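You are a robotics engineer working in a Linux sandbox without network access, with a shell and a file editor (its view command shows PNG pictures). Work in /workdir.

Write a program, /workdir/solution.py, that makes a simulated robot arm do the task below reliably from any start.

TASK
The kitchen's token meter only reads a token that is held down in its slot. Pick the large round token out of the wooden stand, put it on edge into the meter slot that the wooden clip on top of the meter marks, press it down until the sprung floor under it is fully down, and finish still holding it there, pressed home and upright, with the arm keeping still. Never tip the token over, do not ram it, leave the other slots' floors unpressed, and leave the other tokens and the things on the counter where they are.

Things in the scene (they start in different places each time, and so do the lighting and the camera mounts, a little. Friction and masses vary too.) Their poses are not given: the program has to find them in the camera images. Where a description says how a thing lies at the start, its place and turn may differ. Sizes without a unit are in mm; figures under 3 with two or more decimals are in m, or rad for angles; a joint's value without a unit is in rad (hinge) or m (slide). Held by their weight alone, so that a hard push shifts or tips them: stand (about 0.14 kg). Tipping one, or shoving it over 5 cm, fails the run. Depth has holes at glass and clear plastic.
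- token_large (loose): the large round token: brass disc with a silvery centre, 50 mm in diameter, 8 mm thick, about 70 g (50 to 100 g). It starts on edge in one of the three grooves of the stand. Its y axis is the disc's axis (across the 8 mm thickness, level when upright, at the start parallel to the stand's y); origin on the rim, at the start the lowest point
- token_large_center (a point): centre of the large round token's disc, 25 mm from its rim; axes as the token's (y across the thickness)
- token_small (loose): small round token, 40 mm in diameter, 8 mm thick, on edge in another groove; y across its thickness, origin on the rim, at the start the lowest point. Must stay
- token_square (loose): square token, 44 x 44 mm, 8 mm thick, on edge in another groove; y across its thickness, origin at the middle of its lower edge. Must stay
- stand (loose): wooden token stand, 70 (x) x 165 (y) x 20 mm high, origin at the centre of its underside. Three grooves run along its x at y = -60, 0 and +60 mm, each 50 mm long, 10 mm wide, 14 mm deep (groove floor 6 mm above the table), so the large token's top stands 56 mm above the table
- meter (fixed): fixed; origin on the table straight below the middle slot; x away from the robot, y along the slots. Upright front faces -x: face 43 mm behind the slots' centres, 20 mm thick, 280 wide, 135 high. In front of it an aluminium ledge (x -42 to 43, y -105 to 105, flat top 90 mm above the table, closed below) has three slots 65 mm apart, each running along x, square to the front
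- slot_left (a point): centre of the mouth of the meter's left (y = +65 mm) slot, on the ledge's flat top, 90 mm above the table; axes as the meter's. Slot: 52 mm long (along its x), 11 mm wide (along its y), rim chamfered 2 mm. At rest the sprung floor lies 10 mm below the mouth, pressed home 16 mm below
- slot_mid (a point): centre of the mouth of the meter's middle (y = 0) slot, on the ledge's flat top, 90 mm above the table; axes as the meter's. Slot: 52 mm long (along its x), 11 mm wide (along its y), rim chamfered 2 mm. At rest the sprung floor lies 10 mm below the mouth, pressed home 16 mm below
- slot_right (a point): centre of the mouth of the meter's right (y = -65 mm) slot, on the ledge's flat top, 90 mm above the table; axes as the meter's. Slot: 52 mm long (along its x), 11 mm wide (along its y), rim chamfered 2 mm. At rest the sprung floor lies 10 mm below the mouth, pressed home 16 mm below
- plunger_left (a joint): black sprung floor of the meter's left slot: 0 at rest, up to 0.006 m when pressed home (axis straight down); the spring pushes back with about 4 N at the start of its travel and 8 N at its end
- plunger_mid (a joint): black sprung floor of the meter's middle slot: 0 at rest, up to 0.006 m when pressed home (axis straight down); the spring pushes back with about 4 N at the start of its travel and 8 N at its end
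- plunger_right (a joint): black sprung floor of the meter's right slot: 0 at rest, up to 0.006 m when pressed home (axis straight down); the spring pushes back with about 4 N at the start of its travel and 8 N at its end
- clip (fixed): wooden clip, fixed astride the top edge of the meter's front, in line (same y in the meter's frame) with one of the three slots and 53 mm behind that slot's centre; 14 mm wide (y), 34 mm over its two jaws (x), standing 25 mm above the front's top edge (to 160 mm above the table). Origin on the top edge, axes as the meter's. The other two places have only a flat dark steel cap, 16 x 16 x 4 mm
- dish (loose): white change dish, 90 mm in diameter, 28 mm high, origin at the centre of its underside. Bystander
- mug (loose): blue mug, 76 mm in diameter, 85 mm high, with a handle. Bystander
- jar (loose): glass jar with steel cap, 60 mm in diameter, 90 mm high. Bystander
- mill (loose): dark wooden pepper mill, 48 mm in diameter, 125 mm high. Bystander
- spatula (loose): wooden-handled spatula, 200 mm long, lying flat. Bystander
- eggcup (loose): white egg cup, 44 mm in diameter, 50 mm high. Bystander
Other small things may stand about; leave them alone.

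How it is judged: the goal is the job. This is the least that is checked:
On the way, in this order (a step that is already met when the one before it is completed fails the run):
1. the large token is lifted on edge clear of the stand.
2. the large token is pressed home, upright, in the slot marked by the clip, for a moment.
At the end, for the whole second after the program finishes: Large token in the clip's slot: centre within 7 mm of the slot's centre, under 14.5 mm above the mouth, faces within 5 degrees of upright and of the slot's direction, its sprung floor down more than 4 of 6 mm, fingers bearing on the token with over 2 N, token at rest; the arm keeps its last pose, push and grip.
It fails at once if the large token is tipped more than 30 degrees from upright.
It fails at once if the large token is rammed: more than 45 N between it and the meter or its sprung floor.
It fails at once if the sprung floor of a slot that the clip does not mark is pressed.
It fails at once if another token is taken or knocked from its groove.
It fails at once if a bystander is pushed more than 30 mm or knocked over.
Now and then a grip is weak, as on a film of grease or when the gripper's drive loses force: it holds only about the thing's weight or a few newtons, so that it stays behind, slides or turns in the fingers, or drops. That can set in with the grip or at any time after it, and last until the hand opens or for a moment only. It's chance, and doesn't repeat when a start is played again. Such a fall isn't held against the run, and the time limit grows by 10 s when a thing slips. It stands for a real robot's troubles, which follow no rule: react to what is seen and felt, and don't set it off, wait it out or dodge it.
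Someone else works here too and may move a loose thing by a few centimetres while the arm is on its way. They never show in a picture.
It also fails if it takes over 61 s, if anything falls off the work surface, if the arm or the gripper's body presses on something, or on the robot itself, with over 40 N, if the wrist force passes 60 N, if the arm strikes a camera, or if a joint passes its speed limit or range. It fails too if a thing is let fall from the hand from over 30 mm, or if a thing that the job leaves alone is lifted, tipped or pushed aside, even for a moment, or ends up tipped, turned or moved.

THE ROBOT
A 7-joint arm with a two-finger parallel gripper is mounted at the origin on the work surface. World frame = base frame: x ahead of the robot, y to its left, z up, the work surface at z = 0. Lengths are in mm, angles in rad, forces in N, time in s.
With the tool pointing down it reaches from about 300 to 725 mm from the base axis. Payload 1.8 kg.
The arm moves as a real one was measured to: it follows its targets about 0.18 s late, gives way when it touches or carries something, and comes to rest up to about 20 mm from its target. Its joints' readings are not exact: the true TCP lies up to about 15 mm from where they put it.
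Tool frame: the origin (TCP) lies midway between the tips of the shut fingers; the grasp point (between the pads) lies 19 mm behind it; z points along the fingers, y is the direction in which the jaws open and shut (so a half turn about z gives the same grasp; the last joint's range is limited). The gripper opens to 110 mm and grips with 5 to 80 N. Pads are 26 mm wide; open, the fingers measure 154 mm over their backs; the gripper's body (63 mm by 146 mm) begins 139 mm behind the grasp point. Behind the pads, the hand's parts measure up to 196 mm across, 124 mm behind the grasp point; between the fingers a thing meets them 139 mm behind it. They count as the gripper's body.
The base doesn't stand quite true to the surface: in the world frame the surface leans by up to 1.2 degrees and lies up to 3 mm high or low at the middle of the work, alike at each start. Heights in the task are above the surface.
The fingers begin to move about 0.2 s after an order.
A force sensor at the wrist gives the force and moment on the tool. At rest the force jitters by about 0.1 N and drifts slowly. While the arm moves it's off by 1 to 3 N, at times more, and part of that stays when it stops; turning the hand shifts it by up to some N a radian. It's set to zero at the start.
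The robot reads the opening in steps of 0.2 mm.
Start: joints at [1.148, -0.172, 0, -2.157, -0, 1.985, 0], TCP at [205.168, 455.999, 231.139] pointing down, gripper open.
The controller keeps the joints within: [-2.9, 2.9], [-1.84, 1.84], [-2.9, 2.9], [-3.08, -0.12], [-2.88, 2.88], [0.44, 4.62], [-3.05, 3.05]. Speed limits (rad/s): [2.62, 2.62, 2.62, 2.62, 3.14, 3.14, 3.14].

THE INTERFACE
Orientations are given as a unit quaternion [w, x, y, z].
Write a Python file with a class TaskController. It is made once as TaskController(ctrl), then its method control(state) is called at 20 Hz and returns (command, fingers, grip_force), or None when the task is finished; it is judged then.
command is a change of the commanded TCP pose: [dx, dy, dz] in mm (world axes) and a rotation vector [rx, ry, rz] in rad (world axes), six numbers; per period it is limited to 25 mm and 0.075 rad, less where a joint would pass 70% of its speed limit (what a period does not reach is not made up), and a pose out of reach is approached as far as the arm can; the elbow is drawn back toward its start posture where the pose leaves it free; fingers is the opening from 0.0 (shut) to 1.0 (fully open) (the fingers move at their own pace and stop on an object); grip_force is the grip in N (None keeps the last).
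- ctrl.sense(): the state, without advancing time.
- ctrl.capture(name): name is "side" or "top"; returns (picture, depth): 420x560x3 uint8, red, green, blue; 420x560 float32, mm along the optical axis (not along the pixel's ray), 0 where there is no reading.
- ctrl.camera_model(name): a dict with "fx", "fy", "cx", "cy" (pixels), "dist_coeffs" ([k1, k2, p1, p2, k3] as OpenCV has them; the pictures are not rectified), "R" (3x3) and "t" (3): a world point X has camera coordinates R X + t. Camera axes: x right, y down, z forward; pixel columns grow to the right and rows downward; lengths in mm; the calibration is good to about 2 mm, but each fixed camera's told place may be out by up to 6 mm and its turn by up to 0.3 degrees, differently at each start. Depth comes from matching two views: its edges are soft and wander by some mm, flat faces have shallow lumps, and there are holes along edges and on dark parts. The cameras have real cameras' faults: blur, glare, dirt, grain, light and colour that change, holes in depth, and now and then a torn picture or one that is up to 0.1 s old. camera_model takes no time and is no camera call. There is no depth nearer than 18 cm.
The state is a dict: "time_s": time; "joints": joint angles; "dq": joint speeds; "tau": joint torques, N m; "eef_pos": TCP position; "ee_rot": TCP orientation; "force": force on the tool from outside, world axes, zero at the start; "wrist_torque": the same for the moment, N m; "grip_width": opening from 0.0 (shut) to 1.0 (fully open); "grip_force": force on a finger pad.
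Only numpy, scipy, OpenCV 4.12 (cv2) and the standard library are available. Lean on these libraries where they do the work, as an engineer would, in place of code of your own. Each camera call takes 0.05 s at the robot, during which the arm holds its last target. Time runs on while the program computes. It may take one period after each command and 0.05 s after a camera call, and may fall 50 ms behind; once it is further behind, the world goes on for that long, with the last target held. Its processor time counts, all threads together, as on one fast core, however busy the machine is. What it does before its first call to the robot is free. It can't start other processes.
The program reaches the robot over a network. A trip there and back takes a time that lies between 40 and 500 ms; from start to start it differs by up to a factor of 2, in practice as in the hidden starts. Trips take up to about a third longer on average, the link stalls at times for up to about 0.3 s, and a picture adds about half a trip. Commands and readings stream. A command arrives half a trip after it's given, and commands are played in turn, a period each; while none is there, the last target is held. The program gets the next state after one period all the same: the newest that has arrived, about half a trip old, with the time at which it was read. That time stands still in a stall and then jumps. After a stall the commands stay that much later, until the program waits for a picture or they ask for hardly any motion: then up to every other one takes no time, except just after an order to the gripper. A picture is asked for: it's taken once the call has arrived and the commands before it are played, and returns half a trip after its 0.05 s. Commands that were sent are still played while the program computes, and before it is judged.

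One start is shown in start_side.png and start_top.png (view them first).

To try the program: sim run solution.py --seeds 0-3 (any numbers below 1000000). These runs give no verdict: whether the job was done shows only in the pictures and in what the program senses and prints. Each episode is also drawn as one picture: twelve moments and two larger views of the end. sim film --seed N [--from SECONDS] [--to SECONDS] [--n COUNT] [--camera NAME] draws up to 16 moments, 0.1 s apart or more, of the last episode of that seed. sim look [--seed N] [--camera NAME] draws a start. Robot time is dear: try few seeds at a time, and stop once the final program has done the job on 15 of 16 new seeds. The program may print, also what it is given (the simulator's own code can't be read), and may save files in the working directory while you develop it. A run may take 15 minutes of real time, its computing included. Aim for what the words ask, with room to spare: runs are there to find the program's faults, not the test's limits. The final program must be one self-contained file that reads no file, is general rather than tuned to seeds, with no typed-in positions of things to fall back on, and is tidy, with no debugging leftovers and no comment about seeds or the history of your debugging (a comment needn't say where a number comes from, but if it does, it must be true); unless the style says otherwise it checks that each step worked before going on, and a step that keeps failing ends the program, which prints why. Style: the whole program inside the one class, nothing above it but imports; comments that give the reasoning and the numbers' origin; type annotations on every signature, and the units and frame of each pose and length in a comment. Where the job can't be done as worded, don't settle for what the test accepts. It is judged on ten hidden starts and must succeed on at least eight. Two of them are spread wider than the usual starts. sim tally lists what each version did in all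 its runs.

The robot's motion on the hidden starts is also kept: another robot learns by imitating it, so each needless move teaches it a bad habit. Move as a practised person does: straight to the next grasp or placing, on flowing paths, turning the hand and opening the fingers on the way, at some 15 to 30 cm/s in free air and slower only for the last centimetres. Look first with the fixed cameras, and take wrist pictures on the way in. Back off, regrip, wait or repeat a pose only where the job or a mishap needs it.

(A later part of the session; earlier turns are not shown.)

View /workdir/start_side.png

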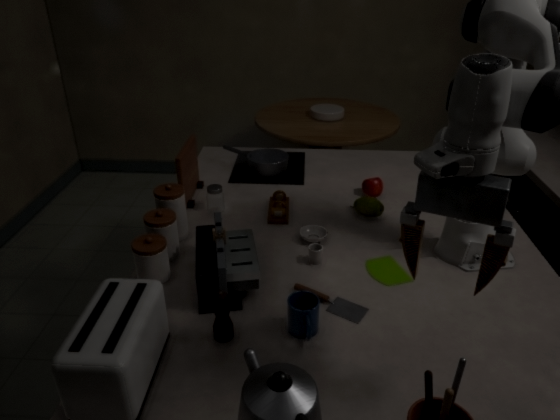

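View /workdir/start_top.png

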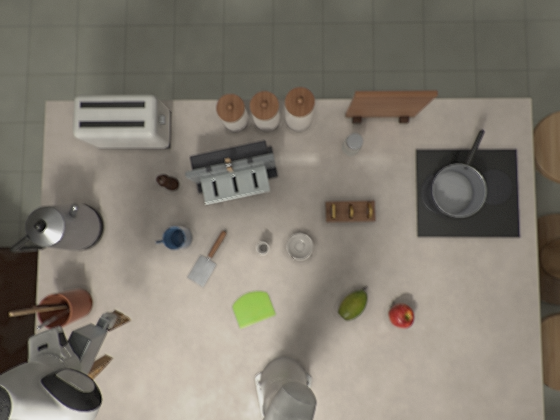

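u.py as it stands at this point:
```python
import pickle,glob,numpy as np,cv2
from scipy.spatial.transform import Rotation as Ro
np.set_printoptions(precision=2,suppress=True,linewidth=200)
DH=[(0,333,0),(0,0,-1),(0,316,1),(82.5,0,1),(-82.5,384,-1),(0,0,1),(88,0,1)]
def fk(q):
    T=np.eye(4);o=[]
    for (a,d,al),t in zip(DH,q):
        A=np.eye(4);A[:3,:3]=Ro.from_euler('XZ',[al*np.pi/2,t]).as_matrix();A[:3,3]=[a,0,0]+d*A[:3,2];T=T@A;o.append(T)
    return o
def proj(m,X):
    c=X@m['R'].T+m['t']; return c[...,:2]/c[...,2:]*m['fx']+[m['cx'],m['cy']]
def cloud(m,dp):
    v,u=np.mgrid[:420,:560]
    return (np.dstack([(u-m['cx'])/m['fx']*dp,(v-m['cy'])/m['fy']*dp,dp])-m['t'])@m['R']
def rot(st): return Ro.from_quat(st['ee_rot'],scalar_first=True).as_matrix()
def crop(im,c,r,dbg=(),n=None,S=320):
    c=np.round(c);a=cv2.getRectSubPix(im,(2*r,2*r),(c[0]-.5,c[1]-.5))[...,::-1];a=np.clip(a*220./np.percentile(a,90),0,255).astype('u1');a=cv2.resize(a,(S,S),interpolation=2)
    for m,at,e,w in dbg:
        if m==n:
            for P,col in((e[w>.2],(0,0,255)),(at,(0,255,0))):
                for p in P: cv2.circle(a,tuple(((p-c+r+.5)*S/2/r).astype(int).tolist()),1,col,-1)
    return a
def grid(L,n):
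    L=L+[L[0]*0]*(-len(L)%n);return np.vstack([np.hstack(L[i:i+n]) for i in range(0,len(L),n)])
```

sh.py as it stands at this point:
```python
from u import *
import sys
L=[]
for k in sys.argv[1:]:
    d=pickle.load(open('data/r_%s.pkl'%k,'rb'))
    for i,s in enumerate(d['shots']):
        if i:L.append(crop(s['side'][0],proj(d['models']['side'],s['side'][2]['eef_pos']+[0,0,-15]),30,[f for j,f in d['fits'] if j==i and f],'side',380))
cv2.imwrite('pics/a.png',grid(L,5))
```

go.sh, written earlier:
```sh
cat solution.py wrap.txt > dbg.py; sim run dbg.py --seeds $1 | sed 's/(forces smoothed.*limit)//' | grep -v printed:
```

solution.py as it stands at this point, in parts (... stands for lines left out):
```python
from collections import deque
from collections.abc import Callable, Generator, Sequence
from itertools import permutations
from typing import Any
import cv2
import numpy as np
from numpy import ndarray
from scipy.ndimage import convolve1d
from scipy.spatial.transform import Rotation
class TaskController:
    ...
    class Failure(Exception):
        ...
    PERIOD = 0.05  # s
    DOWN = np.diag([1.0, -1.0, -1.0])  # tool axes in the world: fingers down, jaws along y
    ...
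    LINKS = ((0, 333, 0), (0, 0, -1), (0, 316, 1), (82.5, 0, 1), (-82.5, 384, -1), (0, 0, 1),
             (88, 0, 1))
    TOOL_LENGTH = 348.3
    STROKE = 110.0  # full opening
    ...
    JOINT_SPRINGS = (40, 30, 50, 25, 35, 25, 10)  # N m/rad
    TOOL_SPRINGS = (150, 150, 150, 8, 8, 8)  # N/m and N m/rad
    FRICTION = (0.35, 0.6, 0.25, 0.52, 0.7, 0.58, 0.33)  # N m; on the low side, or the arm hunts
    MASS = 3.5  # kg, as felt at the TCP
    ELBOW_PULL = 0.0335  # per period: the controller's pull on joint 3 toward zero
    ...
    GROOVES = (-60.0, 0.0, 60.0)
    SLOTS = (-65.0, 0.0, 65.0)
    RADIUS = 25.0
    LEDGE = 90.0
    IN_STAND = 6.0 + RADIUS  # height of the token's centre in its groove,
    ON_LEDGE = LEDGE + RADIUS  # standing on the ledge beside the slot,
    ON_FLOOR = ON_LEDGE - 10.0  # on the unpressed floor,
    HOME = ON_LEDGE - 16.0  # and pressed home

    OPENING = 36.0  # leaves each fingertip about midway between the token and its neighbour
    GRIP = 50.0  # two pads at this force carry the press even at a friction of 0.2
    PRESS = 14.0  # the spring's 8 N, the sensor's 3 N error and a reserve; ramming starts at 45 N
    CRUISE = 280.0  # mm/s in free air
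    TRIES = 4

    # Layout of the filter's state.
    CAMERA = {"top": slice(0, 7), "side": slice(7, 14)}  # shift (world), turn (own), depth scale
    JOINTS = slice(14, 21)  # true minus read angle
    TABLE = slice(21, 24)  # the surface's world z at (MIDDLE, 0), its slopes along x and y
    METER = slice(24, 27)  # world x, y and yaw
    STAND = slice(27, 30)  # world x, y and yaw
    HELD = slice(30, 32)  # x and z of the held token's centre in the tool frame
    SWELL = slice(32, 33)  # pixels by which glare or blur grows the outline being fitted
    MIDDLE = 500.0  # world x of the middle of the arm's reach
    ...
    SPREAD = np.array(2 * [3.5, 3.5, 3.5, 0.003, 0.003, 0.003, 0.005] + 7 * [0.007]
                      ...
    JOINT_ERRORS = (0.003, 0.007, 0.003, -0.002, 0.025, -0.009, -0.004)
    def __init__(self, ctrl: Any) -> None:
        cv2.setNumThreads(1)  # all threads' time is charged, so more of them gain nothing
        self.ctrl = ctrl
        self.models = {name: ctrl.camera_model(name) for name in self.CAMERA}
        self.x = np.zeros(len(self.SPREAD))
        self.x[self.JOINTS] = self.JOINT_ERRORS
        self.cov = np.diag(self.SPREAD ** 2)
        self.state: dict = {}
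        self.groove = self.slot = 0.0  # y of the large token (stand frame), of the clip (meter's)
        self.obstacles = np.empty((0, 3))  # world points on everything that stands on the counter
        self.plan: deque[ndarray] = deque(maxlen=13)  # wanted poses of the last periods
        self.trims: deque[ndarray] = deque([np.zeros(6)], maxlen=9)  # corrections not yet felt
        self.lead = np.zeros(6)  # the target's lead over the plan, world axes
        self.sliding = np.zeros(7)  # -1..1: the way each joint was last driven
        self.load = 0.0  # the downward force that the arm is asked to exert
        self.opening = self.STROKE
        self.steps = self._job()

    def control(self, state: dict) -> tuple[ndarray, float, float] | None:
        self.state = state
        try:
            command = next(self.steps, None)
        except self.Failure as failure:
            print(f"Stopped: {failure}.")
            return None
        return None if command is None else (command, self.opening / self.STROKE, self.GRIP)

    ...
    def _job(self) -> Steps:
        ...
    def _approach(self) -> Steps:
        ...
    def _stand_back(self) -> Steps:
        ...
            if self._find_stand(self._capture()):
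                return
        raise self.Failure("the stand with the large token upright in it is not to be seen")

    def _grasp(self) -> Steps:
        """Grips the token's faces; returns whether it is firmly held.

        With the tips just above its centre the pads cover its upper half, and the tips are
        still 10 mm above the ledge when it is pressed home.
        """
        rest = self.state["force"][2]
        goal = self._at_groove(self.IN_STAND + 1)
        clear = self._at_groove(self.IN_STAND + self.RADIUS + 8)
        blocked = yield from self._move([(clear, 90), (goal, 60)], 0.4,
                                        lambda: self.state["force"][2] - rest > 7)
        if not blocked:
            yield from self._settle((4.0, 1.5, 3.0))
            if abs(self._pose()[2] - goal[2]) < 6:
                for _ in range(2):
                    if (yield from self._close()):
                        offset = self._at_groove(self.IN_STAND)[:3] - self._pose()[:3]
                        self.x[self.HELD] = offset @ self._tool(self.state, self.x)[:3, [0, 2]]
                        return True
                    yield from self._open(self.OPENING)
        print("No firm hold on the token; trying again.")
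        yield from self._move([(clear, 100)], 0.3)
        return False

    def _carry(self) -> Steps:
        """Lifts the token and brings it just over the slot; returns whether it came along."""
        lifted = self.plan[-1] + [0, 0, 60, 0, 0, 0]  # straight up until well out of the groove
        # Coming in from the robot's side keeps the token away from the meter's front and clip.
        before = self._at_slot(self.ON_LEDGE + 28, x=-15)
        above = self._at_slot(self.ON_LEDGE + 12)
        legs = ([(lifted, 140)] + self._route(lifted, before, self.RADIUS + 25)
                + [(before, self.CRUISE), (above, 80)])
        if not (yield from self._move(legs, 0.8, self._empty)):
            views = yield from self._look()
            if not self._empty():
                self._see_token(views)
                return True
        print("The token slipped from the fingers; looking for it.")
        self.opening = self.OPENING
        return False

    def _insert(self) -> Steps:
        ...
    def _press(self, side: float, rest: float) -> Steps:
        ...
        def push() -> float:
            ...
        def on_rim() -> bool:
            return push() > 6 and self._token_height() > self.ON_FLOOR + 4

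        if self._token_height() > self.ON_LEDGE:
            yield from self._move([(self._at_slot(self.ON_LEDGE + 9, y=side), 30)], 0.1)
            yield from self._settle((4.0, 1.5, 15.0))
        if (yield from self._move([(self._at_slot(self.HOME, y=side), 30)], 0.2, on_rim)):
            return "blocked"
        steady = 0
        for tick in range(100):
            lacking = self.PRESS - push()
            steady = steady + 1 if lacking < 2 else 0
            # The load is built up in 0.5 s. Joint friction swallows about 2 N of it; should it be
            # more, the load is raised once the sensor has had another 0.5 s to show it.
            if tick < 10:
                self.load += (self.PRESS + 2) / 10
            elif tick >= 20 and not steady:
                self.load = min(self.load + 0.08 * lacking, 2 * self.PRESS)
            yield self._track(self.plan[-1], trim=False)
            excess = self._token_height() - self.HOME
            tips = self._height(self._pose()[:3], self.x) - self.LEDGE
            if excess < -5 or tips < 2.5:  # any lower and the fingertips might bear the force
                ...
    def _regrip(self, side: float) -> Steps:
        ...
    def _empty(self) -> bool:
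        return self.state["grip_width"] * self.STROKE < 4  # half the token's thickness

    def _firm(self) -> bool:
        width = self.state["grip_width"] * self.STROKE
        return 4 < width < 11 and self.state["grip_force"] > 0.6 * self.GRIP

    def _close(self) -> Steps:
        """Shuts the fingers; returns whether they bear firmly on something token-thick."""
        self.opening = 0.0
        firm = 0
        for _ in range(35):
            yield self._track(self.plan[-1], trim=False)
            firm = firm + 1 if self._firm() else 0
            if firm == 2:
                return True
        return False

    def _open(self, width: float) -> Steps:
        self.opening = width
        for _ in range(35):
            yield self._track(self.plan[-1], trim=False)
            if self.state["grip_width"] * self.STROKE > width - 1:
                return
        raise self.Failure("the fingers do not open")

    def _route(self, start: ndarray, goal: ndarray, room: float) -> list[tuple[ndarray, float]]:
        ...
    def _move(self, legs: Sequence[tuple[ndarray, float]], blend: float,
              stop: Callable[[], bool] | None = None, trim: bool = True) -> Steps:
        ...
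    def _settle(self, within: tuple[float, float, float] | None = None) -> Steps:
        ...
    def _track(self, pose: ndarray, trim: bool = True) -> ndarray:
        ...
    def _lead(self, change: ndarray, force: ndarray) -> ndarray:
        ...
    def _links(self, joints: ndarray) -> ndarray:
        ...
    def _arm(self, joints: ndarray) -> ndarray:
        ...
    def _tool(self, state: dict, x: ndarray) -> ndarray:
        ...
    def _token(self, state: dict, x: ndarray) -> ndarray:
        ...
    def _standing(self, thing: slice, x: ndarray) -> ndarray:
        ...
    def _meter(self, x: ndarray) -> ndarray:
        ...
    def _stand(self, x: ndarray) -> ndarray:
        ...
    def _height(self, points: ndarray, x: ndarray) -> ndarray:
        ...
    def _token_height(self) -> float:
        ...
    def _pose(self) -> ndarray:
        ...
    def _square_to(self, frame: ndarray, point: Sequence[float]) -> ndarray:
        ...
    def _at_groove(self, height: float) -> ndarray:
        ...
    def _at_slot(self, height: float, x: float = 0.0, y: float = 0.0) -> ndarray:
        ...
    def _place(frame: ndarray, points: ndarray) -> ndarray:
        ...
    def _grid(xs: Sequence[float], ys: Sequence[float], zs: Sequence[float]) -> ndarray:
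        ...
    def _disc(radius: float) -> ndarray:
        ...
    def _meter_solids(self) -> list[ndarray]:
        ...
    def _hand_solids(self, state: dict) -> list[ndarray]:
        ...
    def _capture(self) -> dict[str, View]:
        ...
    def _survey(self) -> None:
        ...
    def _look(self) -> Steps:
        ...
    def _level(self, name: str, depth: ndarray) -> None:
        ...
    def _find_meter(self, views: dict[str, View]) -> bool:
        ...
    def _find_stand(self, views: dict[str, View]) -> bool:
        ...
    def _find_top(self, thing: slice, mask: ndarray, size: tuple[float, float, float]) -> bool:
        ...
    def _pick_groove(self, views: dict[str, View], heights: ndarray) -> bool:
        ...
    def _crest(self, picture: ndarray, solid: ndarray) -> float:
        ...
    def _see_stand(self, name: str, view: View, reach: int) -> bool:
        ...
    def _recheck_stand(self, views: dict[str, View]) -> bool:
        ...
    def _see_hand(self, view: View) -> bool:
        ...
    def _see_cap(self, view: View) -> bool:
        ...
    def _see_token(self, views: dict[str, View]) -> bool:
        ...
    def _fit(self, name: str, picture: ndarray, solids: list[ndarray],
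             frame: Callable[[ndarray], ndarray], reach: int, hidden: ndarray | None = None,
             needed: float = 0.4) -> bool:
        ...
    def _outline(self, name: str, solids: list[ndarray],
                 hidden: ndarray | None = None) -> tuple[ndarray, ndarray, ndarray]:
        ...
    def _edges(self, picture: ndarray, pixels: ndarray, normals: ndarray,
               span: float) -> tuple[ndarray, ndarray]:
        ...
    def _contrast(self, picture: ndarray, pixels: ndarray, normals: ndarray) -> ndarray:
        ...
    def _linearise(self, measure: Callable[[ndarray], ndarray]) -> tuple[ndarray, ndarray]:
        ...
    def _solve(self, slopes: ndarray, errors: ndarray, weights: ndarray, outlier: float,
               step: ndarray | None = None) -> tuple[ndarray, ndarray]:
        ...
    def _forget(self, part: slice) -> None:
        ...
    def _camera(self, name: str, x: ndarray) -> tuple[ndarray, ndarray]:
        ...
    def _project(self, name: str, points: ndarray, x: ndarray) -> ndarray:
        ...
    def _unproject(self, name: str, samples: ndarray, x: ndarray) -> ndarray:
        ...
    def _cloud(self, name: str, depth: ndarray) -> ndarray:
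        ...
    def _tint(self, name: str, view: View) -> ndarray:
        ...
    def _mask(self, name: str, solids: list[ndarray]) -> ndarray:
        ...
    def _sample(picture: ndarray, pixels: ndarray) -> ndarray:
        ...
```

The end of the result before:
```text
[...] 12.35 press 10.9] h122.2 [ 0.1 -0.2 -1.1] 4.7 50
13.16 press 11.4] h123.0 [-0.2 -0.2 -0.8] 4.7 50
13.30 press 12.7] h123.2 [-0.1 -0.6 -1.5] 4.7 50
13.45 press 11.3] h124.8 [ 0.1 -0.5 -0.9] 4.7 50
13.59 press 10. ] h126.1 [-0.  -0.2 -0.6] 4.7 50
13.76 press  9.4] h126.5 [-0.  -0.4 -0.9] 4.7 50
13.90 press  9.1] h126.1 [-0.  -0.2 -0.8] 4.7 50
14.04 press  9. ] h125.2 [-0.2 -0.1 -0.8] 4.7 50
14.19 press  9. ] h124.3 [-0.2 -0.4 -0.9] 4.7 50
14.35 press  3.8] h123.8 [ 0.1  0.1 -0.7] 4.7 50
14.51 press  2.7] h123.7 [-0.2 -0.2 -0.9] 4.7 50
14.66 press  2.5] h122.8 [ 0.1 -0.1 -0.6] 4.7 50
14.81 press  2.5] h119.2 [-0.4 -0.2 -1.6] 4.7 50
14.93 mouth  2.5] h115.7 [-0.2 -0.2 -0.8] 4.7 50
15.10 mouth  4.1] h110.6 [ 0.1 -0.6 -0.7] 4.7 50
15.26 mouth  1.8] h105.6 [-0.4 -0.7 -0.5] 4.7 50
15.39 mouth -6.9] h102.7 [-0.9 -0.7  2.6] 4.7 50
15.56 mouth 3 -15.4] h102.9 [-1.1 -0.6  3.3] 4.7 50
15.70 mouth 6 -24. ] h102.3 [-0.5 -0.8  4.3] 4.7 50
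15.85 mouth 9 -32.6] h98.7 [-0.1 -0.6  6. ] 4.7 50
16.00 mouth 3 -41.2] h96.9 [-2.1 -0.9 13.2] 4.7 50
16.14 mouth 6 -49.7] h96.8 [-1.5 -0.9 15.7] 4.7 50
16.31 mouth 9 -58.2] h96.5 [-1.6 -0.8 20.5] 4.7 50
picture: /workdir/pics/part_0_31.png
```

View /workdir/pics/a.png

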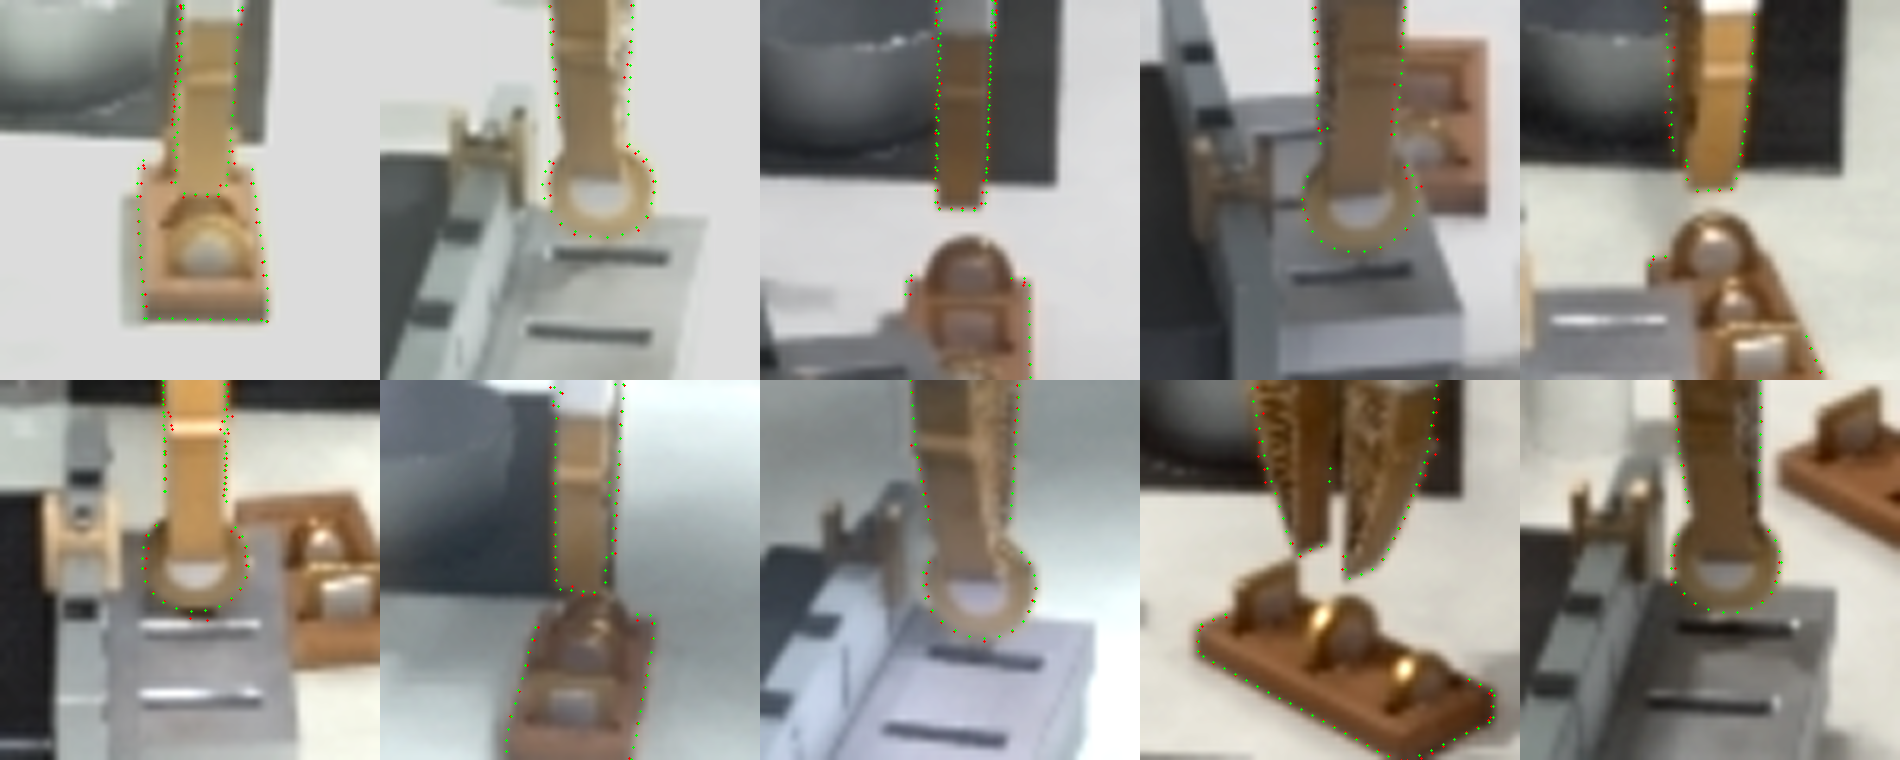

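```bash
cd /workdir; cat > ed.py <<'E'
s=open('solution.py').read()
def rep(a,b):
    global s
    assert s.count(a)==1,a
    s=s.replace(a,b)
def between(a,b,n):
    global s
    i=s.index(a);j=s.index(b,i);s=s[:i]+n+s[j:]
def save():open('solution.py','w').write(s)
E
python3 - <<'E'
from ed import *
between("            # The load is built up","            yield self._track(self.plan[-1], trim=False)\n            excess",'''            # Pressing, the arm proves nearly twice as stiff as its model. That load is built up
            # in 0.5 s and raised only if, another 0.5 s on, the sensor still shows too little.
            if tick < 10:
                self.load += 0.6 * self.PRESS / 10
            elif tick >= 20 and not steady:
                self.load = min(self.load + 0.05 * lacking, self.PRESS)
''')
rep("the downward force that the arm is asked to exert","the downward force asked of the arm's model")
rep("GRIP = 50.0  # two pads at this force carry the press even at a friction of 0.2","GRIP = 36.0  # two pads at this force carry the press even at a friction of 0.25\n    MAX_GRIP = 80.0")
rep("< 4  # half the token's thickness","< 1.5  # the pads sink in by a few mm")
rep("return 4 < width < 11 and","return not self._empty() and width < 11 and")
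rep("        return None if command is None else (command, self.opening / self.STROKE, self.GRIP)\n",'''        if command is None:
            return None
        # A grip that fades on the way gets all the force there is, until it can be renewed.
        grip = self.MAX_GRIP if self.holding and not self._firm() else self.GRIP
        return command, self.opening / self.STROKE, grip
''')
rep("        self.opening = self.STROKE\n","        self.opening = self.STROKE\n        self.holding = False\n")
rep("            if firm == 2:\n","            if firm == 2:\n                self.holding = True\n")
rep("        self.opening = width\n","        self.opening, self.holding = width, False\n")
rep('''looking for it.")
        self.opening = self.OPENING
''','''looking for it.")
        self.opening, self.holding = self.OPENING, False
        yield from self._stand_back()
''')
rep("self.IN_STAND + 1)","self.IN_STAND - 1)");rep("just above its centre","just below its centre");rep("still 10 mm above","still 8 mm above")
rep("excess < -5 or","excess < -6 or")
save()
E
bash go.sh 38-47 | grep -v -e drawn -e ' carry' -e ' close'
```

```text
seed 38: ran (27.29 s, 0.65 s of it while the program computed)
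  peaks : {'wrist_N': 17.12, 'joint_speed': 0.19}
    5.8 grasp [-3.4  5.1 79.1] [-1.1  0.5 -0.6] F [ 0.1  0.4 -0.3] w36.1 g0 [0. 0.] 0.81/0 0.78/0 0.95/3 1.00/0 1.00/2 0.84/0 0.87/0 0.83/0 1.00/0
    The token slipped from the fingers; looking for it.
    15.5 grasp [-1.9  5.3 83.6] [ 0.2 -0.2 -0.6] F [ 0.3 -0.1 -0.4] w36.1 g0 [-1.8 -0.8] 1.00/0 0.91/1 0.82/0 0.88/0 0.88/0
    22.3 press [  6.6  -0.1 127. ] [ 0.1 -0.4  0.2] F [-0.2 -0.2 -0.7] w4.7 g36 [ 1.2 -0.8] 0.75/0 0.98/0 0.30/0! 0.40/2!
    24.5 mouth [ -1.9  -1.2 114.8] [-0.1  0.3 -0.1] F [ 0.2  0.2 -0.4] w4.7 g36 [ 1.2 -0.8]
    The token is held pressed home.
    25.9 end id 122674 [ 0.1 -0.3 98.2] [-0.  -0.  -0.1] F [-1.3 -0.4 16.1] w4.7 g36 [ 1.2 -0.8]
seed 39: ran (8.23 s, 2.24 s of it while the program computed)
  peaks : {'wrist_N': 0.04, 'joint_speed': 0.0}
    Stopped: the meter, its clip or the large token could not be made out.
    0.0 end id 123658 [477.1 494.1 231.3] [ 1.8  1.2 17.8] F [0. 0. 0.] w110.0 g0 [0. 0.] 0.82/0 0.76/3 0.97/1 0.82/0 0.76/2 0.93/1 0.83/0 0.72/2 0.95/1 0.82/0 0.73/2 0.97/1 0.85/0 0.77/2 0.95/1 0.87/0 0.75/3 0.95/1 0.84/0 0.72/3 0.95/1 0.86/0 0.74/4 0.95/1
seed 40: ran (17.28 s, 0.42 s of it while the program computed)
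  peaks : {'wrist_N': 16.55, 'joint_speed': 0.22}
    6.2 grasp [-0.8 -0.8 79. ] [-0.7  0.1  0.1] F [-0.2  0.2 -0.1] w36.1 g0 [0. 0.] 0.85/0 0.74/0 0.97/1 1.00/2 0.95/1 0.78/0 0.90/2 0.71/0 0.94/1
    12.4 press [  1.5  -1.4 126.9] [-0.   0.2  0.1] F [ 0.2 -0.3 -0.7] w6.0 g36 [-2.3 -2.7] 0.92/0 0.96/2 0.82/0
    14.3 mouth [ -0.9  -1.6 115.8] [-0.1  0.2 -0.3] F [-0.1  0.2 -0.7] w6.0 g36 [-2.3 -2.7]
    The token is held pressed home.
    15.8 end id 121531 [ 0.  -0.3 97.4] [-0.   0.  -0.2] F [-1.1 -0.3 16. ] w6.0 g36 [-2.3 -2.7]
seed 41: ran (16.93 s, 0.42 s of it while the program computed)
  peaks : {'wrist_N': 16.26, 'joint_speed': 0.17}
    5.9 grasp [ 4.1  3.  77. ] [-1.1 -0.4 -0. ] F [ 0.5 -0.4 -0.2] w36.1 g0 [0. 0.] 0.81/0 0.80/0 0.98/0 0.97/0 1.00/1 0.85/1 0.74/0 0.94/0 0.94/0
    12.2 press [  1.4  -3.4 128.1] [ 0.  -0.2 -0.1] F [-0.4  0.1 -0.9] w6.0 g36 [-0.2 -1.2] 0.74/0 0.98/0 1.00/0
    14.1 mouth [ -0.1  -0.5 115.5] [-0.   0.1 -0.2] F [-0.2 -0.1 -0.6] w6.0 g36 [-0.2 -1.2]
    The token is held pressed home.
    15.5 end id 120624 [ 0.7 -0.3 96.4] [-0.  -0.  -0.2] F [-1.  -0.3 15.7] w6.0 g36 [-0.2 -1.2]
seed 42: ran (18.43 s, 0.42 s of it while the program computed)
  peaks : {'wrist_N': 17.21, 'joint_speed': 0.18}
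    6.0 grasp [ 4.5  2.2 80. ] [-1.  -0.1 -0.8] F [ 0.4 -0.1 -0.2] w36.1 g0 [0. 0.] 0.82/0 0.75/0 0.98/1 0.97/0 0.94/1 0.90/0 0.60/0 0.85/1 0.88/0
    13.2 press [ -1.3   0.5 122.1] [0.1 0.  0.5] F [ 0.1  0.1 -1. ] w5.7 g36 [-0.1  1.5] 0.74/0 0.98/0 0.95/1
    15.5 mouth [ -1.5  -0.9 115. ] [-0.   0.2 -0.1] F [-0.1  0.3 -0.2] w5.7 g36 [-0.1  1.5]
    The token is held pressed home.
    16.9 end id 121931 [-0.  -0.6 96.7] [-0.  -0.  -0.1] F [-1.4 -0.4 15.9] w5.7 g36 [-0.1  1.5]
seed 43: ran (17.68 s, 0.42 s of it while the program computed)
  peaks : {'wrist_N': 17.25, 'joint_speed': 0.2}
    6.1 grasp [ 8.1  0.8 81.3] [-0.2 -0.6  1.7] F [-0.1  0.1  0. ] w36.1 g0 [0. 0.] 0.79/1 0.78/1 1.00/1 0.99/1 1.00/3 0.85/1 0.85/0 0.85/0 0.94/1
    12.8 press [  4.9  -0.4 124.7] [ 0.   0.3 -0. ] F [-0.1 -0.1 -0.6] w5.2 g36 [0.1 3.7] 0.83/0 0.96/1 0.95/2
    14.9 mouth [ -2.6  -1.  115.4] [-0.1  0.4 -0.2] F [-0.2 -0.2 -0.5] w5.2 g36 [0.1 3.7]
    The token is held pressed home.
    16.2 end id 121508 [-1.3 -0.5 98.3] [-0.1  0.1 -0.1] F [-1.6 -0.4 16.6] w5.2 g36 [0.1 3.7]
seed 44: ran (17.5 s, 0.38 s of it while the program computed)
  peaks : {'wrist_N': 16.73, 'joint_speed': 0.19}
    6.0 grasp [ 3.3  5.  80. ] [-0.9  0.2 -0.4] F [ 0.2 -0.2  0. ] w36.1 g0 [0. 0.] 0.82/0 0.67/0 0.92/0 0.97/0 1.00/1 0.83/0 0.85/1 0.79/0 1.00/0
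    12.8 press [ -1.   -4.5 126. ] [-0.1 -0.3  0. ] F [ 0.4 -0.4 -0.5] w5.5 g36 [-2.4  2.5] 0.82/0 0.94/1 0.95/0
    14.6 mouth [  0.1  -1.  114.6] [0.  0.3 0. ] F [ 0.3 -0.2 -0.6] w5.5 g36 [-2.4  2.5]
    The token is held pressed home.
    16.0 end id 122016 [ 1.8 -0.5 98.2] [-0.1 -0.2 -0.3] F [-0.8  0.  15.9] w5.5 g36 [-2.4  2.5]
seed 45: ran (23.15 s, 0.38 s of it while the program computed)
  peaks : {'wrist_N': 18.81, 'joint_speed': 0.19}
    5.5 grasp [ 2.2  2.7 79.8] [-1.   0.3 -0.6] F [-0.7 -0.1 -0.1] w36.1 g0 [0. 0.] 0.81/1 0.88/1 1.00/1 1.00/0 0.97/1 0.77/0 0.78/0 0.83/0 0.97/1
    11.5 press [  1.3  -2.8 129.3] [-0.1  0.1 -0. ] F [ 0.  -0.1 -1.1] w6.0 g36 [-2.7  1. ] 0.87/0 0.98/1 1.00/0
    13.7 mouth [ -1.   -0.8 115.2] [-0.   0.2 -0.1] F [ 0.3 -0.4 -1. ] w5.2 g36 [-2.7  1. ]
    15.0 blocked [  1.1  -0.2 102. ] [-0.  -0.2 -0.1] F [-1.3 -0.7 18.1] w5.2 g36 [-2.7  1. ]
    The token was stopped short of home; trying again.
    16.2 press [  2.4   0.5 121.4] [-0.  -0.2 -0. ] F [-0.  -0.2 -0.5] w5.2 g36 [-2.5  5.1] 0.76/0 0.96/0 0.89/1
    18.2 mouth [ -2.2   3.1 115.2] [-0.   0.3  0.1] F [ 0.5 -0.3 -0.1] w5.2 g36 [-2.5  5.1]
    18.3 blocked [ -1.5   3.1 114.3] [0.  0.2 0.1] F [-1.3 -0.7  5.5] w5.2 g36 [-2.5  5.1]
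    The token was stopped short of home; trying again.
    19.0 press [  1.8   2.7 114.5] [ 0.  -0.3 -0. ] F [-0.1  0.1 -0.7] w5.2 g36 [-2.3  5.6] 0.84/0 0.98/0 0.95/0
    19.0 mouth [  1.8   2.7 114.5] [ 0.  -0.3 -0. ] F [-0.1  0.1 -0.7] w5.2 g36 [-2.3  5.6]
    The token is held pressed home.
    21.7 end id 120406 [ 0.8 -1.4 97.5] [ 0.1 -0.1 -0.1] F [-1.4  0.2 16.5] w5.2 g36 [-2.3  5.6]
seed 46: ran (39.7 s, 0.94 s of it while the program computed)
  peaks : {'wrist_N': 17.38, 'joint_speed': 0.19}
    6.4 grasp [ 3.8  1.7 81.4] [-0.8 -0.2 -0.9] F [ 0.  -0.5 -0.1] w36.1 g0 [0. 0.] 0.67/1 0.81/1 0.95/1 0.94/1 0.75/2 0.78/0 0.89/0 0.88/0 0.78/0
    The token slipped from the fingers; looking for it.
    17.1 grasp [-6.2  5.8 82.5] [ 0.4 -0.1 -1.6] F [-0.  -0.3 -0.5] w36.1 g0 [-1.2 -1.4] 0.94/1 0.88/1 0.90/0 0.85/0 0.75/0
    The token slipped from the fingers; looking for it.
    27.5 grasp [-2.9  4.2 82.8] [ 0.2 -0.2 -1.8] F [ 0.1 -0.3 -0.4] w36.1 g0 [-0.9 -0.3] 0.96/0 0.88/1 0.90/0 0.88/0 0.72/0
    34.2 press [  2.3   0.3 125.9] [0.  0.5 0.2] F [-0.5 -0.1 -0.3] w5.7 g36 [0.6 0. ] 0.88/0 0.96/0 0.85/0
    36.9 mouth [ -2.1  -1.4 115.3] [-0.1  0.1 -0.1] F [-0.2 -0.4 -1. ] w5.7 g36 [0.6 0. ]
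    The token is held pressed home.
    38.2 end id 123565 [-0.9  0.4 97.1] [ 0.1  0.1 -0.1] F [-2.4 -0.5 16. ] w5.7 g36 [0.6 0. ]
seed 47: ran (16.39 s, 0.37 s of it while the program computed)
  peaks : {'wrist_N': 17.51, 'joint_speed': 0.29}
    5.2 grasp [ 2.9  6.8 81.3] [-0.2 -0.3  0.4] F [ 0.3 -0.2 -0.2] w36.1 g0 [0. 0.] 0.85/0 0.56/4 0.95/0 1.00/0 0.79/2 0.81/0 0.90/0 0.83/0 0.73/1
    11.3 press [  3.1  -1.8 123.1] [-0.4  0.6  0.6] F [-0.2 -0.2 -1.1] w6.0 g36 [0.2 0.1] 0.76/0 0.77/0 0.94/0
    13.5 mouth [ -1.2  -1.8 114.7] [-0.1  0.1 -0.1] F [-0.4  0.1 -0.6] w6.0 g36 [0.2 0.1]
    The token is held pressed home.
    14.9 end id 122275 [-0.8 -0.8 96.9] [-0.1  0.1 -0.1] F [-1.5 -0.4 16. ] w6.0 g36 [0.2 0.1]
10 run
```

```bash
cd /workdir; cat > w.py <<'E'
from u import *
import sys
for k in sys.argv[1:]:
    d=pickle.load(open('data/r_%s.pkl'%k,'rb'));o=None;print(k)
    for l in d['log']:
        st=l['st'];c=(round(st['grip_width']*110,1),round(st['grip_force']),l['cmd'] and l['cmd'][2])
        if c!=o and c[0]<12:print('  %.2f'%st['time_s'],l['phase'],'h%.1f'%l['h'],*c,st['force'],l['pose'][:2].round(1))
        o=c
E
python3 w.py 122674 123565 120406 121508 122016 121931
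python3 - <<'E'
from u import *
d=pickle.load(open('data/r_123658.pkl','rb'));s=d['shots'][0]
h=cv2.applyColorMap(np.clip((cloud(d['models']['top'],s['top'][1])[...,2]+20)*1.3,0,255).astype('u1'),20)
cv2.imwrite('pics/b.png',np.hstack([s['top'][0][...,::-1],s['side'][0][...,::-1],h]))
E
python3 sh.py 122674 123565 120406
```

View /workdir/pics/b.png

View /workdir/pics/a.png

```text
122674
  8.40 close h30.3 8.0 3 36.0 [-0.77 -1.08 -1.14] [ 424.1 -289.5]
  8.46 close h30.2 6.0 36 36.0 [-0.17 -0.24 -0.1 ] [ 424.  -289.5]
  8.61 carry h31.0 6.7 15 80.0 [ 0.04 -0.4  -0.01] [ 424.1 -289.4]
  8.65 carry h31.0 7.5 7 80.0 [-0.26 -0.21  0.19] [ 424.1 -289.4]
  8.70 carry h31.0 7.5 6 80.0 [-0.1  -0.06  0.46] [ 424.1 -289.4]
  9.35 carry h40.9 7.2 6 80.0 [-0.08  0.51 -1.49] [ 424.6 -290.7]
  9.41 carry h46.1 7.0 6 80.0 [-0.56 -0.49 -1.4 ] [ 425.  -290.7]
  9.46 carry h51.3 6.0 6 80.0 [-0.25 -0.76 -1.48] [ 425.5 -290.3]
  9.52 carry h57.8 2.5 16 80.0 [-0.24 -0.65 -1.07] [ 426.3 -289.2]
  9.55 carry h61.7 1.5 19 36.0 [-0.1  -1.55 -0.12] [ 426.9 -288. ]
  9.61 carry h68.4 0.7 19 36.0 [ 0.56 -1.61 -0.88] [ 428.2 -284.8]
  9.66 carry h74.0 0.5 0 36.0 [ 0.06 -1.66  0.31] [ 429.7 -280.5]
  18.58 close h31.0 8.0 0 36.0 [-0.05 -0.71  0.35] [ 458.7 -174.1]
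  18.62 close h31.0 4.7 36 36.0 [ 0.02 -0.23 -0.22] [ 458.8 -174. ]
  25.86 mouth h98.2 4.7 36 None [-1.27 -0.42 16.09] [608.8 142.1]
123565
  10.02 close h29.7 8.0 2 36.0 [-0.41 -0.21 -0.29] [ 437.6 -319.5]
  10.07 close h29.6 6.0 36 36.0 [-0.03 -0.35 -0.09] [ 437.7 -319.3]
  10.22 carry h31.0 6.5 20 80.0 [ 0.1  -0.23 -0.28] [ 437.7 -319.3]
  10.28 carry h31.0 7.5 6 80.0 [0.25 0.05 0.16] [ 437.7 -319.3]
  10.32 carry h31.0 7.7 5 80.0 [0.09 0.16 0.01] [ 437.7 -319.2]
  10.88 carry h40.3 7.5 5 80.0 [-0.37 -0.65 -0.58] [ 438.2 -319.4]
  10.97 carry h49.2 7.0 5 80.0 [-0.16 -0.21  0.04] [ 438.7 -319.4]
  11.03 carry h54.5 6.0 4 80.0 [-0.57 -0.67 -0.66] [ 439.1 -318.9]
  11.07 carry h60.2 2.5 0 80.0 [ 0.25 -0.7  -0.08] [ 439.7 -317.7]
  11.12 carry h66.1 1.0 0 36.0 [ 0.25 -1.6  -0.46] [ 440.3 -315.5]
  11.18 carry h71.8 0.5 0 36.0 [-0.27 -1.32  0.01] [ 441. -312.]
  11.52 carry h103.1 2.0 0 36.0 [0.59 2.17 0.18] [ 453.4 -265.6]
  11.55 carry h104.5 9.5 0 36.0 [0.27 1.71 0.41] [ 453.6 -263.8]
  20.16 close h32.1 11.4 0 36.0 [ 0.07 -0.13 -0.08] [ 438.1 -318.1]
  20.21 close h32.1 5.7 36 36.0 [ 0.1  -0.33  0.37] [ 438.3 -317.9]
  20.37 carry h31.0 6.0 27 36.0 [-0.01 -0.63  0.23] [ 438.3 -317.9]
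  20.41 carry h31.0 7.5 8 80.0 [-0.1  -0.26  0.23] [ 438.3 -317.9]
  20.46 carry h31.0 7.5 6 80.0 [-0.09 -0.37  0.25] [ 438.4 -317.9]
  21.12 carry h40.8 7.2 6 80.0 [ 0.24  0.07 -0.94] [ 439.9 -319.1]
  21.17 carry h45.5 7.0 6 80.0 [ 0.35 -0.19 -1.22] [ 440.5 -319.1]
  21.22 carry h51.0 6.2 6 80.0 [-0.42  0.39 -0.76] [ 441.1 -318.9]
  21.27 carry h56.9 3.2 0 80.0 [ 0.04 -0.76 -0.51] [ 441.7 -318.1]
  21.31 carry h62.3 1.2 0 36.0 [-0.04 -1.18 -0.22] [ 442.4 -316.8]
  21.36 carry h68.9 0.5 0 36.0 [ 0.52 -1.1  -0.27] [ 443.2 -314.3]
  21.79 carry h125.9 5.2 0 36.0 [0.85 2.33 0.01] [ 457.4 -259.9]
  30.24 close h30.6 6.0 36 36.0 [ 0.01 -0.18 -0.19] [ 437.5 -317.8]
  30.28 carry h31.0 5.7 36 36.0 [-0.37 -0.87  0.12] [ 437.6 -317.6]
  38.23 mouth h97.1 5.7 36 None [-2.43 -0.47 15.98] [540.4 153.7]
120406
  7.72 close h31.0 6.0 36 36.0 [-0.13 -0.25 -0.41] [ 439.9 -200.8]
  12.64 press h126.6 6.0 27 36.0 [-0.01 -0.18 -0.57] [590.1 177.1]
  12.69 press h126.2 7.5 7 80.0 [-0.03 -0.12 -0.41] [590.  177.1]
  12.73 press h125.9 7.5 6 80.0 [-0.25 -0.44 -0.41] [590.  177.2]
  12.79 press h125.7 5.2 36 36.0 [-0.16 -0.03 -0.79] [590.  177.4]
  12.84 press h125.6 4.2 69 36.0 [ 0.13 -0.12 -0.83] [590.  177.5]
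  12.90 press h125.5 3.2 80 36.0 [-0.12 -0.13 -0.53] [590.1 177.8]
  12.94 press h125.5 5.0 36 36.0 [ 0.12 -0.16 -0.51] [590.2 178. ]
  12.99 press h125.5 5.2 36 36.0 [ 0.09 -0.11 -0.62] [590.3 178.2]
  21.73 mouth h97.5 5.2 36 None [-1.39  0.25 16.5 ] [590.2 177.3]
121508
  8.93 close h29.3 8.0 1 36.0 [-0.16 -0.13 -0.02] [ 560.5 -244.8]
  8.99 close h29.3 6.0 36 36.0 [-0.09 -0.11  0.01] [ 560.5 -244.7]
  9.62 carry h31.0 6.0 27 36.0 [-0.37 -0.14 -0.55] [ 560.6 -244.7]
  9.68 carry h31.2 7.5 7 80.0 [-0.23 -0.1  -0.86] [ 560.7 -244.6]
  9.72 carry h31.7 7.5 6 80.0 [-0.27 -0.05 -0.6 ] [ 561.  -244.6]
  9.85 carry h35.5 6.5 21 80.0 [-0.07 -0.54 -1.53] [ 561.8 -244.4]
  9.93 carry h40.4 5.2 36 36.0 [ 0.07 -0.06 -1.34] [ 561.6 -243.9]
  10.03 carry h48.3 4.7 58 36.0 [ 0.36 -1.01 -1.11] [ 561.8 -243.4]
  10.09 carry h55.5 3.2 80 36.0 [ 0.25 -0.33 -0.89] [ 562.3 -242.5]
  10.28 carry h77.5 5.0 36 36.0 [-0.47 -1.39 -0.89] [ 563.5 -230.8]
  10.34 carry h84.0 5.2 36 36.0 [-1.26 -1.24 -0.25] [ 564.1 -223.7]
  16.23 mouth h98.4 5.2 36 None [-1.58 -0.45 16.59] [612.5 189.6]
122016
  9.59 close h30.3 9.5 0 36.0 [ 0.39 -0.1   0.19] [ 459.4 -277. ]
  9.62 close h30.4 6.0 36 36.0 [ 0.37 -0.1  -0.25] [ 459.4 -277. ]
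  11.33 carry h123.3 5.7 36 36.0 [-0.88 -0.63 -0.51] [ 501.1 -158.8]
  11.39 carry h127.3 7.5 6 80.0 [ 0.25  0.48 -0.93] [ 505.2 -144.2]
  11.43 carry h129.5 7.5 5 80.0 [ 0.68  0.37 -0.85] [ 507.7 -135.9]
  11.48 carry h133.5 5.5 36 36.0 [ 0.46  0.12 -0.76] [ 512.5 -121.2]
  11.62 carry h143.5 3.5 80 36.0 [ 0.5  -0.61 -1.67] [524.9 -86. ]
  11.69 carry h147.8 4.5 36 36.0 [ 0.55 -0.49 -0.31] [530.4 -69.6]
  11.73 carry h149.7 5.5 36 36.0 [ 0.14 -0.12 -0.1 ] [533.9 -59.7]
  15.97 mouth h98.2 5.5 36 None [-0.78  0.04 15.85] [587.1  13.5]
121931
  9.91 close h29.2 9.5 0 36.0 [-0.2  -0.23 -0.01] [ 494.4 -252.9]
  9.96 close h29.2 6.0 36 36.0 [ 0.06 -0.33 -0.68] [ 494.5 -252.7]
  10.11 carry h31.0 5.7 36 36.0 [ 0.14 -0.19  0.09] [ 494.5 -252.6]
  10.16 carry h31.0 7.5 6 80.0 [-0.04 -0.23 -0.13] [ 494.5 -252.6]
  10.22 carry h31.0 7.7 3 80.0 [ 0.09 -0.03 -0.02] [ 494.5 -252.7]
  10.77 carry h33.7 4.5 76 36.0 [ 0.16 -0.35 -0.87] [ 495.6 -253. ]
  10.82 carry h35.3 4.0 80 36.0 [-0.15 -0.65 -0.82] [ 495.7 -253. ]
  11.11 carry h59.7 5.0 35 36.0 [-0.2  -1.45 -0.53] [ 497.5 -251. ]
  11.17 carry h66.9 5.7 36 36.0 [ 0.31 -1.57 -1.2 ] [ 498.5 -248.8]
  16.86 mouth h96.7 5.7 36 None [-1.44 -0.42 15.87] [613.1  70.4]
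```

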